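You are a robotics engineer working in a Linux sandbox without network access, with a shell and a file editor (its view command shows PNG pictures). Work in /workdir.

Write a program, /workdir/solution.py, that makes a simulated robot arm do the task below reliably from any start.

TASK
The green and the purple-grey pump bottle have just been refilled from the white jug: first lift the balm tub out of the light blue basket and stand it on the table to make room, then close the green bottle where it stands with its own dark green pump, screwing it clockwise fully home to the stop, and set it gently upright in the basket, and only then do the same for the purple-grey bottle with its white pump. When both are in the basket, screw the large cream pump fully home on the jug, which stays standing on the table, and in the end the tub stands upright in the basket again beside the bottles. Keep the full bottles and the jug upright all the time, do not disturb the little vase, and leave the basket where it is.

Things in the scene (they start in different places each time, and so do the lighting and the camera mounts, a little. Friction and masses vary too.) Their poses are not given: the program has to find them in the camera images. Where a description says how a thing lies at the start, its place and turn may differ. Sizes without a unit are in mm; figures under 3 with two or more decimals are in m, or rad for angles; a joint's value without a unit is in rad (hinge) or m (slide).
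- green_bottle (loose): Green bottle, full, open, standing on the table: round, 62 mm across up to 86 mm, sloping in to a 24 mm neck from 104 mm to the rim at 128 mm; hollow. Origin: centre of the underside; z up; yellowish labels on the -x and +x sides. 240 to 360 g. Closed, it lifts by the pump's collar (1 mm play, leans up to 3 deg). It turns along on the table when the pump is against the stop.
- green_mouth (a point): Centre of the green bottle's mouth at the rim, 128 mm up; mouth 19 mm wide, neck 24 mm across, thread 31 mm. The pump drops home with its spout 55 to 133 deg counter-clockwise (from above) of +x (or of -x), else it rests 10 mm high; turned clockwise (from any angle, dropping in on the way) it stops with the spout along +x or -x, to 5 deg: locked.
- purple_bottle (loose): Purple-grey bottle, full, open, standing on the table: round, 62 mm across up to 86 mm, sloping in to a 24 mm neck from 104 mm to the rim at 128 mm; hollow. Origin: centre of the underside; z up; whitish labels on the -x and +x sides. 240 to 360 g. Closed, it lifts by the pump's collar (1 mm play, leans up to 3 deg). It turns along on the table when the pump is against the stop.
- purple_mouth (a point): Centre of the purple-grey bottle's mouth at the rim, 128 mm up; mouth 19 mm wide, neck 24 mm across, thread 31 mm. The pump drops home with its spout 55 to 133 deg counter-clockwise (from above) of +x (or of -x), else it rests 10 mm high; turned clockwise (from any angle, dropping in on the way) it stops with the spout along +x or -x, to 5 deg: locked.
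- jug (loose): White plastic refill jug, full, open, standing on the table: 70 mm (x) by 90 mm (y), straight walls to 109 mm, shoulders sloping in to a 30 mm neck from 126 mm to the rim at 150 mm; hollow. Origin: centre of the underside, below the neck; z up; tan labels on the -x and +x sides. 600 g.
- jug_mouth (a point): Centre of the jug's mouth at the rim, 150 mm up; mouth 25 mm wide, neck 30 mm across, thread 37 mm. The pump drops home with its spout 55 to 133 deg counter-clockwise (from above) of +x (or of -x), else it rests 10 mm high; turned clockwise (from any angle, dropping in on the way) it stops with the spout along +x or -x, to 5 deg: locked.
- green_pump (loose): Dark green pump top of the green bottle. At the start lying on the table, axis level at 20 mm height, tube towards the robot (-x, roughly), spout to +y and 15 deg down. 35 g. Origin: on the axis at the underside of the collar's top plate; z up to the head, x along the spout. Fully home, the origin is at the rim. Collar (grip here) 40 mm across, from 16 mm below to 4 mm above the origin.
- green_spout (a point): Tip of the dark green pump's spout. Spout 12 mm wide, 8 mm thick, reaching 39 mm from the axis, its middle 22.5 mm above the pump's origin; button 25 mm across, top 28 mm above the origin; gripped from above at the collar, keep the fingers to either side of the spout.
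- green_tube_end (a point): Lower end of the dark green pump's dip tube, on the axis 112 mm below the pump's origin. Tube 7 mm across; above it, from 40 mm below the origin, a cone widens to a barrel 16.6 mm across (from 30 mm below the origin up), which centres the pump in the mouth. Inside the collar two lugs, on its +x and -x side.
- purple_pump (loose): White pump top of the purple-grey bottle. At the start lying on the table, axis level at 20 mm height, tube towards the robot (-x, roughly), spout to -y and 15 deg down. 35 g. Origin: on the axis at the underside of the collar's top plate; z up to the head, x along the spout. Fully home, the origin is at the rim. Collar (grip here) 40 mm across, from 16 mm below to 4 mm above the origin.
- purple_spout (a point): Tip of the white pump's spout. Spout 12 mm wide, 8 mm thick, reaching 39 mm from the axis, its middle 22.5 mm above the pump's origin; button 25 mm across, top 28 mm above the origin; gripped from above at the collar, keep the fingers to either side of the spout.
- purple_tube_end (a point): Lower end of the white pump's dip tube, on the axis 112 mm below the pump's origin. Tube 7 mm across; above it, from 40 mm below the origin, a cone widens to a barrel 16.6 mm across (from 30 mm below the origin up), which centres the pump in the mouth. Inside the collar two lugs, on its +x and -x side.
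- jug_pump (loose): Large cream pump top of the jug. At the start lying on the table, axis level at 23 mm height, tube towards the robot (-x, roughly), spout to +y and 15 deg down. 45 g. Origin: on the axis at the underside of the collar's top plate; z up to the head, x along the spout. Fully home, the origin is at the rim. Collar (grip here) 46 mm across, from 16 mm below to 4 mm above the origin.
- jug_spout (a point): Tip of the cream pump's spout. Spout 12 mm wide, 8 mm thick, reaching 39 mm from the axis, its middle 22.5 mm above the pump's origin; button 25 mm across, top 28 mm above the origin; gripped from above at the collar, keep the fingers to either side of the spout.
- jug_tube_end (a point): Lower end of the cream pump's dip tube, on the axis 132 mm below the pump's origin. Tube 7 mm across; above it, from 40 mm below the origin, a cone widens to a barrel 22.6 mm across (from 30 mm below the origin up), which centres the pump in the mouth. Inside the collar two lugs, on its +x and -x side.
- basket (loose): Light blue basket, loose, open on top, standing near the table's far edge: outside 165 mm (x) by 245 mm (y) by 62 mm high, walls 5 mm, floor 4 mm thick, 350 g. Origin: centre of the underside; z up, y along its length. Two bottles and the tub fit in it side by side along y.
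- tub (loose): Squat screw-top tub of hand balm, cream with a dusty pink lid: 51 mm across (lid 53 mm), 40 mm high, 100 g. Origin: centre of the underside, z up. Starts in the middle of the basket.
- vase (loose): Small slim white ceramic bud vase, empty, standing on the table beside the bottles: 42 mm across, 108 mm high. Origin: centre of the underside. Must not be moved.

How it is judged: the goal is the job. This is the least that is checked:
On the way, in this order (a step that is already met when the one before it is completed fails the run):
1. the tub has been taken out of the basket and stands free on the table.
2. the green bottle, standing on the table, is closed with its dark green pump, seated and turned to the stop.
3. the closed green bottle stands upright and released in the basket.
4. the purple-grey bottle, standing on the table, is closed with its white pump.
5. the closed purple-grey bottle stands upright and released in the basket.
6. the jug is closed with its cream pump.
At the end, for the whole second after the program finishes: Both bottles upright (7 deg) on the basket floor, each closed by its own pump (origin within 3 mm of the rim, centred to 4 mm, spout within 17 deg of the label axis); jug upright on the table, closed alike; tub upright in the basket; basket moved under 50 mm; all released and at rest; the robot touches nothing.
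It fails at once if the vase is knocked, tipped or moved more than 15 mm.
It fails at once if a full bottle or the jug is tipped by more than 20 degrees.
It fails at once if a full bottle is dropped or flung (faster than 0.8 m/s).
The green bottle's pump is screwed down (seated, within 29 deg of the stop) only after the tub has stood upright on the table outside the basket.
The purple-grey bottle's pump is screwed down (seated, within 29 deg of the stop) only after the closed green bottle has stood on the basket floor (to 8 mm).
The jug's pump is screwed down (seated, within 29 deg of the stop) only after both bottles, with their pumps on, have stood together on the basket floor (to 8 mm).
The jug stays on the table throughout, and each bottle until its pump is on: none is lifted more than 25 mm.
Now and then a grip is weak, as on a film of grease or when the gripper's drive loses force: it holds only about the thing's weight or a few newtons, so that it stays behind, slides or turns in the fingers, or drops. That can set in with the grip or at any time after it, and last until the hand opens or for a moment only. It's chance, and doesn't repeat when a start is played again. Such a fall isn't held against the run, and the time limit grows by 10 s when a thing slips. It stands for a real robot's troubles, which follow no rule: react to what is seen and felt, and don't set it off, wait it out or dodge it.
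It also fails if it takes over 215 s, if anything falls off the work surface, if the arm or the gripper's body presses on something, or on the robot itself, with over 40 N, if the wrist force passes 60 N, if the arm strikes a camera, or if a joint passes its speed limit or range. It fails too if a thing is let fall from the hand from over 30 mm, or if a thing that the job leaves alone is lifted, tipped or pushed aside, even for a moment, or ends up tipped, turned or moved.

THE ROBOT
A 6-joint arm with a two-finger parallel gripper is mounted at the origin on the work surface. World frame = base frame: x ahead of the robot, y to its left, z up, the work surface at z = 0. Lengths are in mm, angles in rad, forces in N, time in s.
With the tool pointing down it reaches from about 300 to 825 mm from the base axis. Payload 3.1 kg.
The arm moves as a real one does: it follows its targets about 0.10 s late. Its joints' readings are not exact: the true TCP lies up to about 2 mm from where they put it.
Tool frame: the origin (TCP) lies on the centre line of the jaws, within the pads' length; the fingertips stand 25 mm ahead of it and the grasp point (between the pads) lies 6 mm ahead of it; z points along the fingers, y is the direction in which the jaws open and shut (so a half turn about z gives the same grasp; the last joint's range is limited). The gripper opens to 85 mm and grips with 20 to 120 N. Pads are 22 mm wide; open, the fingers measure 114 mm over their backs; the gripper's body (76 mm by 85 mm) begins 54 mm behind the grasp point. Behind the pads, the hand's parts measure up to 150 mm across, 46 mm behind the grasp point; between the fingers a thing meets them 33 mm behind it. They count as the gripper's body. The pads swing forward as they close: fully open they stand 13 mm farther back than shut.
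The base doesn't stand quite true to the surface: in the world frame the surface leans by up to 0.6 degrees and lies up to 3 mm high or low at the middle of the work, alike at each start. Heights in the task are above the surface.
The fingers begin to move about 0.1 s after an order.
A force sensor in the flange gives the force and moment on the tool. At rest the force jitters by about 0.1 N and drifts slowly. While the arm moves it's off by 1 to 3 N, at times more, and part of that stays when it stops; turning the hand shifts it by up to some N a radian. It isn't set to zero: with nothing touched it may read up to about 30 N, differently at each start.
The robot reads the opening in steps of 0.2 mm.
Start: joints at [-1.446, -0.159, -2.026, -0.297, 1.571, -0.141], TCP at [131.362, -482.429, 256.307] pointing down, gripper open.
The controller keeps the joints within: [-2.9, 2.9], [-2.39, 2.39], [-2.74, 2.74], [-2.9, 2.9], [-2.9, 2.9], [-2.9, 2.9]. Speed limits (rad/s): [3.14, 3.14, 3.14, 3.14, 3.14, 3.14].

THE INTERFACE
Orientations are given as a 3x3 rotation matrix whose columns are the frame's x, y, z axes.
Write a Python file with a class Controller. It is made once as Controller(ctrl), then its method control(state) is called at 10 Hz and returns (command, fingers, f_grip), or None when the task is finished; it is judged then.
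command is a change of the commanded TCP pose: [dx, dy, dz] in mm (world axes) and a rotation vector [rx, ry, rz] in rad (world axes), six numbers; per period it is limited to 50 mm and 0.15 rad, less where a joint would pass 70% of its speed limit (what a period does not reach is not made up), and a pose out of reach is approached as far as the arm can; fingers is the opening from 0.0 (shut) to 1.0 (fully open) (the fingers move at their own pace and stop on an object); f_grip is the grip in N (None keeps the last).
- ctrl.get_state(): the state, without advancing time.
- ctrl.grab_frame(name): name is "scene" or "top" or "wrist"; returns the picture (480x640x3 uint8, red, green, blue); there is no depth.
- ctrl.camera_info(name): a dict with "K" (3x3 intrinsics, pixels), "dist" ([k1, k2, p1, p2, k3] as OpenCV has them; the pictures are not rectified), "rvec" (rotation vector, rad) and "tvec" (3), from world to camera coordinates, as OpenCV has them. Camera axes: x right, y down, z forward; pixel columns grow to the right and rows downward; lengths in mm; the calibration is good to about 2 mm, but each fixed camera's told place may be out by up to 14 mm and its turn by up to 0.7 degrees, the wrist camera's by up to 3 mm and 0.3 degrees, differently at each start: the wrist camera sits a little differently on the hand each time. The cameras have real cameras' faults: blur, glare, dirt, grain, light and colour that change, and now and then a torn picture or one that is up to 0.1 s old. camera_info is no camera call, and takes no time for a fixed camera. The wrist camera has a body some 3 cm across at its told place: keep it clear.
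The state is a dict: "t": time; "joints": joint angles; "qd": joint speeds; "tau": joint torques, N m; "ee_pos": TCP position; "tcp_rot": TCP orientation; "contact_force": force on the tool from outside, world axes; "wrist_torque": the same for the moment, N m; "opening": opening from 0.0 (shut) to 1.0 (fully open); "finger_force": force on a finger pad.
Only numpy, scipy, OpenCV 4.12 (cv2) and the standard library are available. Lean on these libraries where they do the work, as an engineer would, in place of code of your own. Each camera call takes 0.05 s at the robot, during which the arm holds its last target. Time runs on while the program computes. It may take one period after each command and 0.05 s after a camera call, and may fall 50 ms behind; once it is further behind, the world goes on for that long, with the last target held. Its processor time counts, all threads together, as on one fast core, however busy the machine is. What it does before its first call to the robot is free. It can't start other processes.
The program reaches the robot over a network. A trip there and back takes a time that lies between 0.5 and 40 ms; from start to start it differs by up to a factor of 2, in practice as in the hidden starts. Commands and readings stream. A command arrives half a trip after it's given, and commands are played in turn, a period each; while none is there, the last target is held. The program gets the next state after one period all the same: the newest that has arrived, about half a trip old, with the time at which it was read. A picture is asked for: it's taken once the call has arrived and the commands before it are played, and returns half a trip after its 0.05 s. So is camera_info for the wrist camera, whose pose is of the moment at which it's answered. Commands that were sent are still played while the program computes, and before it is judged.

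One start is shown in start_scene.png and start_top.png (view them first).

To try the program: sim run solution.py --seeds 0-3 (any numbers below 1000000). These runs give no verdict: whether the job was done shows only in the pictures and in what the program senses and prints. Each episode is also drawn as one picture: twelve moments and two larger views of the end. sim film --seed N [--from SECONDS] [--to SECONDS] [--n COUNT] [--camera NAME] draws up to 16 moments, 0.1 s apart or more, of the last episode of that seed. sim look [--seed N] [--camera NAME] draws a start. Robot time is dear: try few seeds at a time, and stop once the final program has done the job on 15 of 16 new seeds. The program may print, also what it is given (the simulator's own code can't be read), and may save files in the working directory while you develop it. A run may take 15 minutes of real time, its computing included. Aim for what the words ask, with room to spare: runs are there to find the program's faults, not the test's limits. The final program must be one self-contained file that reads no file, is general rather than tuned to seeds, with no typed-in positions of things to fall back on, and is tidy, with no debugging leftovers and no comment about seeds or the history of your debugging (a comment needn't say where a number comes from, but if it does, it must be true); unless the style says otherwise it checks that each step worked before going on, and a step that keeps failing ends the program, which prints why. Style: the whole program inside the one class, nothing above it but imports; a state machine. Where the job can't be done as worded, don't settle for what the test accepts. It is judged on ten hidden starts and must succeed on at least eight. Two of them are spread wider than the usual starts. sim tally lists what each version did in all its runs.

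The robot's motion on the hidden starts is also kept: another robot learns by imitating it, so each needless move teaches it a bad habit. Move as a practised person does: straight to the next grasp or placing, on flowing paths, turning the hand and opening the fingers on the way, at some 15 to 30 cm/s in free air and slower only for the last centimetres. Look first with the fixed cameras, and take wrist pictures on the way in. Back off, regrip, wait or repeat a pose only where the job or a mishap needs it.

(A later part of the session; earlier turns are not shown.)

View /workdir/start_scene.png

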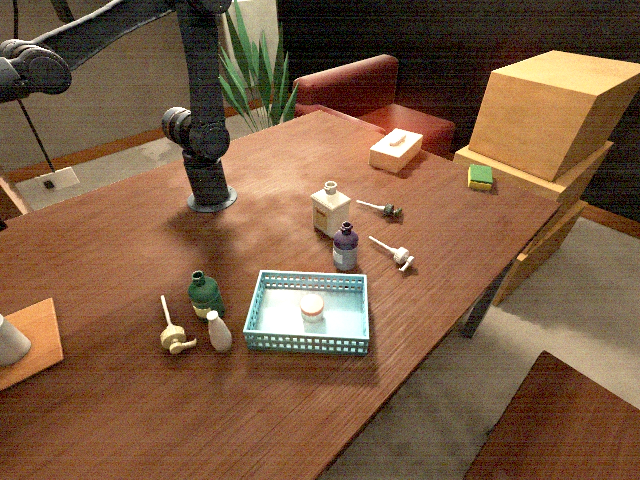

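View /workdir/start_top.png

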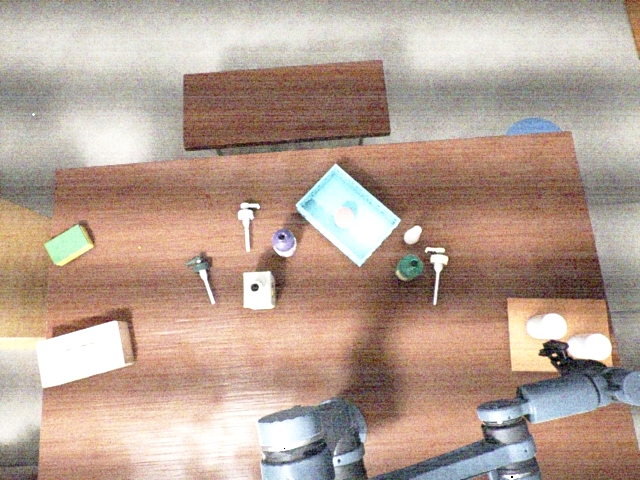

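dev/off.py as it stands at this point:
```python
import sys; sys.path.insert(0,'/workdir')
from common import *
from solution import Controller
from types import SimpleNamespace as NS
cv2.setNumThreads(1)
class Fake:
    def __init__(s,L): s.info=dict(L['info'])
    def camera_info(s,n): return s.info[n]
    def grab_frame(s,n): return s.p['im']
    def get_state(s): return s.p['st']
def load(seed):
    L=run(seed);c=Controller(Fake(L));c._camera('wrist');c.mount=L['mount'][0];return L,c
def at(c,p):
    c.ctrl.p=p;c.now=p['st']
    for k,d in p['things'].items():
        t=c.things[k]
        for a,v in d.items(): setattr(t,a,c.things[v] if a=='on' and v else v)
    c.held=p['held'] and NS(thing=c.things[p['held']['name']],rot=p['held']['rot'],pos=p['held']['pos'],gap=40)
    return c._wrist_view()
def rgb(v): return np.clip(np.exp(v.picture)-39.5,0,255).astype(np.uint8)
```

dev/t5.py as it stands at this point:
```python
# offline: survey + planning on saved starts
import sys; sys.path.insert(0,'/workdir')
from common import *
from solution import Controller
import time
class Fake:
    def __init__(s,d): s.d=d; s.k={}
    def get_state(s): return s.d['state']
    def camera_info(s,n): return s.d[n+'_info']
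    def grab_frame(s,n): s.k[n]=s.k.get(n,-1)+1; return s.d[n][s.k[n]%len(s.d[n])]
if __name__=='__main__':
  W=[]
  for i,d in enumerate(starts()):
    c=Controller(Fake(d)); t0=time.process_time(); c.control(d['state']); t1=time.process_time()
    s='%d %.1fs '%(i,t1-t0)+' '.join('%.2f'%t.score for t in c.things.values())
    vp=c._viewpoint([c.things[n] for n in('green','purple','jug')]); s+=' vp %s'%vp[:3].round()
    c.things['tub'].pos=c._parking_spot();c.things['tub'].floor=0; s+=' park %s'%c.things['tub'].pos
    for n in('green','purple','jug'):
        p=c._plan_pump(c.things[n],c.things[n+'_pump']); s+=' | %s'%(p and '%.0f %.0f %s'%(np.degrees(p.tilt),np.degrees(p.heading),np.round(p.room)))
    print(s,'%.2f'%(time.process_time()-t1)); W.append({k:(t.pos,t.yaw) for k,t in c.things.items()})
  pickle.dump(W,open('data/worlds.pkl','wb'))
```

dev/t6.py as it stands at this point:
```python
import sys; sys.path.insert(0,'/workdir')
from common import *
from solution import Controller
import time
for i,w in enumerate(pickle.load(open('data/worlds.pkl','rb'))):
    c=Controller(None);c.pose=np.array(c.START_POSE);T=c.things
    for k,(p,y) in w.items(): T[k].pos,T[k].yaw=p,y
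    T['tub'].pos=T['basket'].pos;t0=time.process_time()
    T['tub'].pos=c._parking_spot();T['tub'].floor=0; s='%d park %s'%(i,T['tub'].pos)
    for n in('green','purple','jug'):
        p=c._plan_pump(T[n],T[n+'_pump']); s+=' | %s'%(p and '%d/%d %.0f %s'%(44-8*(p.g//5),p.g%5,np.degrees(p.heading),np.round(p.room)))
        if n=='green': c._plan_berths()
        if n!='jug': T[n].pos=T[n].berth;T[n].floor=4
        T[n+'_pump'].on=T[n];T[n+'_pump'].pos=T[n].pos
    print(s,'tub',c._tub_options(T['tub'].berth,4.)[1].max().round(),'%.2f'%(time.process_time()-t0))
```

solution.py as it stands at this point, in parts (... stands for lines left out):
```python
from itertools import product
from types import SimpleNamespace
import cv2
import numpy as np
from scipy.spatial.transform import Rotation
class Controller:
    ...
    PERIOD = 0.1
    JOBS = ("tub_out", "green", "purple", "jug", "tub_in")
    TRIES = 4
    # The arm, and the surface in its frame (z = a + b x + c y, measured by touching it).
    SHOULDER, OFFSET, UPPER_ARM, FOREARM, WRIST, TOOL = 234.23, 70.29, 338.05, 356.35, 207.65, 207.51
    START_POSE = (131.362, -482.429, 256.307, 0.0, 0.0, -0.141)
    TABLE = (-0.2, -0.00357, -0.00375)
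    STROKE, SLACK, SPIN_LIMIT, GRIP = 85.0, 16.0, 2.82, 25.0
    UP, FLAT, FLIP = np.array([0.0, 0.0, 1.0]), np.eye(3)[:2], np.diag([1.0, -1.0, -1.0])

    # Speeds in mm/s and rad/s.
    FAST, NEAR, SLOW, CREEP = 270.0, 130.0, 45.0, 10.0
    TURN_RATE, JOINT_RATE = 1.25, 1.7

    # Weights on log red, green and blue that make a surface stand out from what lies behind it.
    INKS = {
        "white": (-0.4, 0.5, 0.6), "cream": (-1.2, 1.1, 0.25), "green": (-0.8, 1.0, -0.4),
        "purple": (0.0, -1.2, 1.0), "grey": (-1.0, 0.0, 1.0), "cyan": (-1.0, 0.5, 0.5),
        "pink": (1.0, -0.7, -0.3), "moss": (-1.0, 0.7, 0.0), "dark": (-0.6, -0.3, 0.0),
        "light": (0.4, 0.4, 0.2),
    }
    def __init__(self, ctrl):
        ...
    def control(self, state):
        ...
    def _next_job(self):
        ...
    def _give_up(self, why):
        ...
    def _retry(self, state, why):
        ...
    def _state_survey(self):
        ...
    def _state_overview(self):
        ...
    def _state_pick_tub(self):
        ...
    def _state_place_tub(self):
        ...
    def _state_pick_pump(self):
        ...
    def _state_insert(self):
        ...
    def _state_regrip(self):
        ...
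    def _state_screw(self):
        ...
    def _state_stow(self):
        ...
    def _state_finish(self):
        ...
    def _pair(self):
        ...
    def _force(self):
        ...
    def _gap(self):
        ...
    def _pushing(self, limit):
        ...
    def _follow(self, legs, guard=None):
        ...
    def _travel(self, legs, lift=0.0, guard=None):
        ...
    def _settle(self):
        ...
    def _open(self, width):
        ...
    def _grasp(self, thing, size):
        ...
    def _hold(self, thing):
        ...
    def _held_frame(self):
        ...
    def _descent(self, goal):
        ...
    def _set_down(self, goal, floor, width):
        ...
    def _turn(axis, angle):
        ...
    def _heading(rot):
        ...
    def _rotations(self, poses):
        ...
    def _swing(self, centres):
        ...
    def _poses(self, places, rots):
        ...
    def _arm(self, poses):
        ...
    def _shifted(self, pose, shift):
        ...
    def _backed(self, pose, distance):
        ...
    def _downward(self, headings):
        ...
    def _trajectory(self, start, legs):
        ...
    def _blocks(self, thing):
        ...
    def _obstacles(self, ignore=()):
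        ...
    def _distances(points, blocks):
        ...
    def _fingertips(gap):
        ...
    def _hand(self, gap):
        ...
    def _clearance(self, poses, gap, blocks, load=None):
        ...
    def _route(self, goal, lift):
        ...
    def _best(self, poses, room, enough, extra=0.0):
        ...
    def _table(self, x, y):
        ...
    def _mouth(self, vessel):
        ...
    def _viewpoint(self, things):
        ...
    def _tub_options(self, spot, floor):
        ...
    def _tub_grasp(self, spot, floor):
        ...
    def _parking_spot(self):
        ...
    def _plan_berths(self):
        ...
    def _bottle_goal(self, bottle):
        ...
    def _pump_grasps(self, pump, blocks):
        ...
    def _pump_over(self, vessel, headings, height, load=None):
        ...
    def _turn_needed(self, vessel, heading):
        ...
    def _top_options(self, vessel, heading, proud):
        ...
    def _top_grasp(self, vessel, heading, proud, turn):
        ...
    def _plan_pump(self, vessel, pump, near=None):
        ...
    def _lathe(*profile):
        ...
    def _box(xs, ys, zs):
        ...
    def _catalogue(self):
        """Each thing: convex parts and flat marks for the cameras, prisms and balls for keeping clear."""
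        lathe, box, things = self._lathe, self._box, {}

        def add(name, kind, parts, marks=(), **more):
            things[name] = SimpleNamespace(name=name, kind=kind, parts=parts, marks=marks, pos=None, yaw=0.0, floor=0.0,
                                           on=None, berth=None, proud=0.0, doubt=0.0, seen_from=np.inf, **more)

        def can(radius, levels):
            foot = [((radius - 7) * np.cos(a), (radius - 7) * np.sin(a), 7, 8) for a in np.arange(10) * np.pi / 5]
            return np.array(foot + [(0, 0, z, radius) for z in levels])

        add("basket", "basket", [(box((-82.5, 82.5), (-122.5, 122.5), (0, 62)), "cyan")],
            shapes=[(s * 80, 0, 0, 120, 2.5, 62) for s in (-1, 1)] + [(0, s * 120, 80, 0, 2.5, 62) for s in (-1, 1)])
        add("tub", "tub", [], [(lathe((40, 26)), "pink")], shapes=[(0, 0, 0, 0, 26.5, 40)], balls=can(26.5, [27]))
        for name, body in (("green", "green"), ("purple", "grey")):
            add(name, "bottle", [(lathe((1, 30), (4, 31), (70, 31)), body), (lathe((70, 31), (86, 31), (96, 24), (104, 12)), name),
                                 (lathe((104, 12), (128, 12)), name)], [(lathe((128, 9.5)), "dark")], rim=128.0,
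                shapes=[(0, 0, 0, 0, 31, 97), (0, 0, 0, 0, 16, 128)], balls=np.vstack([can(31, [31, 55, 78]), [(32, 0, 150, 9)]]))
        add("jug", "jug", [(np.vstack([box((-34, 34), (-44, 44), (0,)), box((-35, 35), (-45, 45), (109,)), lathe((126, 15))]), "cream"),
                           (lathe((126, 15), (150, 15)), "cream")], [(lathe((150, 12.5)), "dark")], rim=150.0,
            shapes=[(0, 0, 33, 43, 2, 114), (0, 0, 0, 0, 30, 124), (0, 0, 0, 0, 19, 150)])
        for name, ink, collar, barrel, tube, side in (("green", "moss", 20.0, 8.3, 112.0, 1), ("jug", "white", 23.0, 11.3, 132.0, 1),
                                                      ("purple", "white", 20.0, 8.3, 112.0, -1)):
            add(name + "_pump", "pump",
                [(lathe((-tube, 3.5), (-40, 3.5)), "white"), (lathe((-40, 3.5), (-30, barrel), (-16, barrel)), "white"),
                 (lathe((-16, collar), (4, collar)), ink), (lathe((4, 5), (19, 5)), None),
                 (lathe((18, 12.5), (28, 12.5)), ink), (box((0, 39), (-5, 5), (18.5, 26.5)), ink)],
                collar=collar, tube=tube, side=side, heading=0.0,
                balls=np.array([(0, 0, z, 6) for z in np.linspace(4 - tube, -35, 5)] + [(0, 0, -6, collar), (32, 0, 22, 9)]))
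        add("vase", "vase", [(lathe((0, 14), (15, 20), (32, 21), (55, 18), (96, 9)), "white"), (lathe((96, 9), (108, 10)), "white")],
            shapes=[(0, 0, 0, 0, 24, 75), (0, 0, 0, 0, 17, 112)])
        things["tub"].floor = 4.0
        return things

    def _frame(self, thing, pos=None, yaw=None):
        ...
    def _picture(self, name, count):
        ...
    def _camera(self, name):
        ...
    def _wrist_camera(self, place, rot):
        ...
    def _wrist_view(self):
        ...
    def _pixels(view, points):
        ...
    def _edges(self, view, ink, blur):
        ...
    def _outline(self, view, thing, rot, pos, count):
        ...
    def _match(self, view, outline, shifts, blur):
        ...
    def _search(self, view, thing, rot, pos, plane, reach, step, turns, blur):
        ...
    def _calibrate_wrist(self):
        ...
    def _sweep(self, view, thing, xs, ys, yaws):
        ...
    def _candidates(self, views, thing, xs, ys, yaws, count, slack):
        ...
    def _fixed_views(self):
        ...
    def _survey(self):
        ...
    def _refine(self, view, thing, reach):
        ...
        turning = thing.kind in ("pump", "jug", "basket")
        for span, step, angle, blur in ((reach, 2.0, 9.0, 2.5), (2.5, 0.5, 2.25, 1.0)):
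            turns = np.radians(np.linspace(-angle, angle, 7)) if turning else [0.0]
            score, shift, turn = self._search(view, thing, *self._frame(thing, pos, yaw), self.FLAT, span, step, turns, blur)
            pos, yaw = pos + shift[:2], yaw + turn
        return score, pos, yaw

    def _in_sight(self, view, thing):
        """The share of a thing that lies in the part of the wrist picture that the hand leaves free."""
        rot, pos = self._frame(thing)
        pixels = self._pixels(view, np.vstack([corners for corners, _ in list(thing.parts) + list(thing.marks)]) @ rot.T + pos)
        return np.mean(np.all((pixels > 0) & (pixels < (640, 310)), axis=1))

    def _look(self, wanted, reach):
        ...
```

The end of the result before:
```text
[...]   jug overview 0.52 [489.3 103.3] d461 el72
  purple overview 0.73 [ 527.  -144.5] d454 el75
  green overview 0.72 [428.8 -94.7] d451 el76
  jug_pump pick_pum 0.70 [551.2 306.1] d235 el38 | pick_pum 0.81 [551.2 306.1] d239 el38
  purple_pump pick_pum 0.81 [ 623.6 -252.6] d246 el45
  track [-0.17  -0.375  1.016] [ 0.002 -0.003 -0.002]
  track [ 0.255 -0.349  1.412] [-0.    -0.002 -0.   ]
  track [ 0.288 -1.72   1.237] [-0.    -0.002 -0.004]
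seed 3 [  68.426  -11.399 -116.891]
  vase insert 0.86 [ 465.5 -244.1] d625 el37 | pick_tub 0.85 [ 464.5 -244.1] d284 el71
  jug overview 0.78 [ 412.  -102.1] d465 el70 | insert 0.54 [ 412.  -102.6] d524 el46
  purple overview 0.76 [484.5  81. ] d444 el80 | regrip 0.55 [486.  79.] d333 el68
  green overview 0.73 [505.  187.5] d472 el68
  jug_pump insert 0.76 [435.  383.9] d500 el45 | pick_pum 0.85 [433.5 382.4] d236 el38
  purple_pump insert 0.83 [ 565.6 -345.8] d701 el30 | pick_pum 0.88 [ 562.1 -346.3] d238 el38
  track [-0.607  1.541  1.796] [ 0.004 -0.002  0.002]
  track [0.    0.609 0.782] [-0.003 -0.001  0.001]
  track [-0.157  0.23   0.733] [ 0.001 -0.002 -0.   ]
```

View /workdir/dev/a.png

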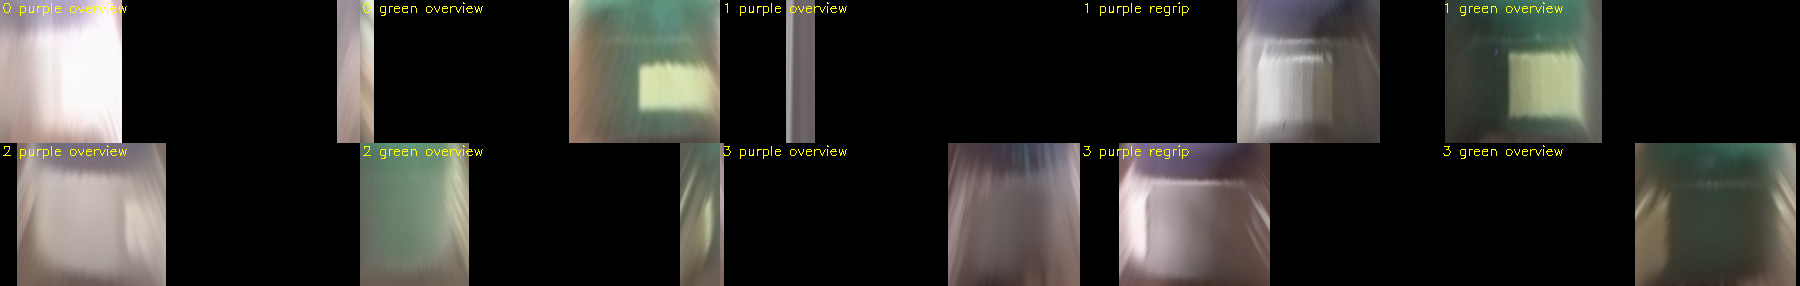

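```bash
cd /workdir; python3 - <<'E'
s=open('solution.py').read()
def sub(a,b,new):
    global s
    i=s.index(a); j=s.index(b,i); s=s[:i]+new+s[j:]
s=s.replace('''    def _in_sight(self''','''    def _label_votes(self, view, bottle, pos):
        """Votes for each direction of a bottle's labels: where its wall is lighter than above and below."""
        angles = np.radians(np.arange(0, 360, 5))
        outward = np.c_[np.cos(angles), np.sin(angles), np.zeros(len(angles))]
        wall = self._frame(bottle, pos)[1] + 31 * outward + np.multiply.outer([9, 13, 65, 68, 27, 32, 37, 42, 47, 52], self.UP)[:, None]
        pixels = self._pixels(view, wall).astype(np.float32)
        tone = cv2.remap(view.picture, pixels, None, cv2.INTER_LINEAR) @ np.float32((0.6, 0.4, 0.0))
        sight = view.eye - wall[6]
        facing = (sight * outward).sum(1) / np.linalg.norm(sight[:, :2], axis=1)
        height = np.linalg.norm(pixels[9] - pixels[4], axis=1)
        weight = np.maximum(facing - 0.25, 0) * np.clip(height / 10 - 0.2, 0, 1) * self._visible(view, pixels[6])
        if np.count_nonzero(weight) < 12:
            return np.zeros(len(self.YAWS))
        contrast = np.median(tone[4:], axis=0) - np.maximum(tone[:2].mean(0), tone[2:4].mean(0))
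        contrast -= np.percentile(contrast[weight > 0], 25)
        votes = weight * (np.clip(contrast / bottle.contrast, 0, 1) - 0.5)
        return (np.abs(self._half_turn(angles - self.YAWS[:, None])) < np.radians(37)) @ votes

    @staticmethod
    def _half_turn(angle):
        """An angle modulo half a turn, about zero."""
        return (angle + np.pi / 2) % np.pi - np.pi / 2

    @staticmethod
    def _visible(view, pixels):
        return np.all((pixels > 0) & (pixels < (640, 480)), axis=-1)

    def _in_sight(self''')
s=s.replace('''    # Speeds in''','''    YAWS = np.radians(np.arange(0, 180, 5))

    # Speeds in''')
s=s.replace('for name, body in (("green", "green"), ("purple", "grey")):','for name, body, contrast in (("green", "green", 0.35), ("purple", "grey", 0.12)):').replace('"dark")], rim=128.0,','"dark")], rim=128.0, contrast=contrast,')
open('solution.py','w').write(s)
E
cd dev; cat > t8.py <<'E'
from off import *
from t5 import Fake as F0
W=pickle.load(open('data/worlds.pkl','rb'));T=[]
def tile(c,v,t,pos,votes,txt,k=0):
    o=c._frame(t,pos)[1];m=c._pixels(v,o+(0,0,55));K=200/(150*np.linalg.norm(v.lens[0,:]-v.lens[2]*320)/np.linalg.norm(o-v.eye))
    im=cv2.warpAffine(rgb(v),np.array([[K,0,80-K*m[0]],[0,K,100-K*m[1]]]),(160,200),flags=cv2.INTER_CUBIC)
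    y=c.YAWS[votes.argmax()]
    for a in y+np.radians([-37,37,143,217]):
        n=np.array([np.cos(a),np.sin(a),0])
        if n@(v.eye-o-31*n)>0:
            for z in(20,40,58): cv2.circle(im,tuple(((c._pixels(v,o+31*n+(0,0,z))-m)*K+(80,100)).round().astype(int)),1,(255,0,0),-1)
    far=np.abs(c._half_turn(c.YAWS-y))>np.radians(22)
    cv2.putText(im,'%s %d m%.1f'%(txt,round(np.degrees(y)),votes.max()-votes[far].max()),(2,12),0,.45,(255,255,0))
    cv2.polylines(im,[np.c_[np.arange(36)*4.4,180-votes*3].astype(np.int32)],False,(0,255,255));return im
if __name__=='__main__':
  for i,d in enumerate(starts()):
    c=Controller(F0(d));v=c._fixed_views()[1]
    for n in('green','purple'):
        t=c.things[n];t.pos=W[i][n][0]
        sc,sh,_=c._search(v,t,*c._frame(t),c.FLAT,36,1.5,[0.],1.0);pos=t.pos+sh[:2]
        T.append(tile(c,v,t,pos,c._label_votes(v,t,pos),str(i)))
  save('a.png',mont(T,12))
E
python3 t8.py
```

View /workdir/dev/a.png

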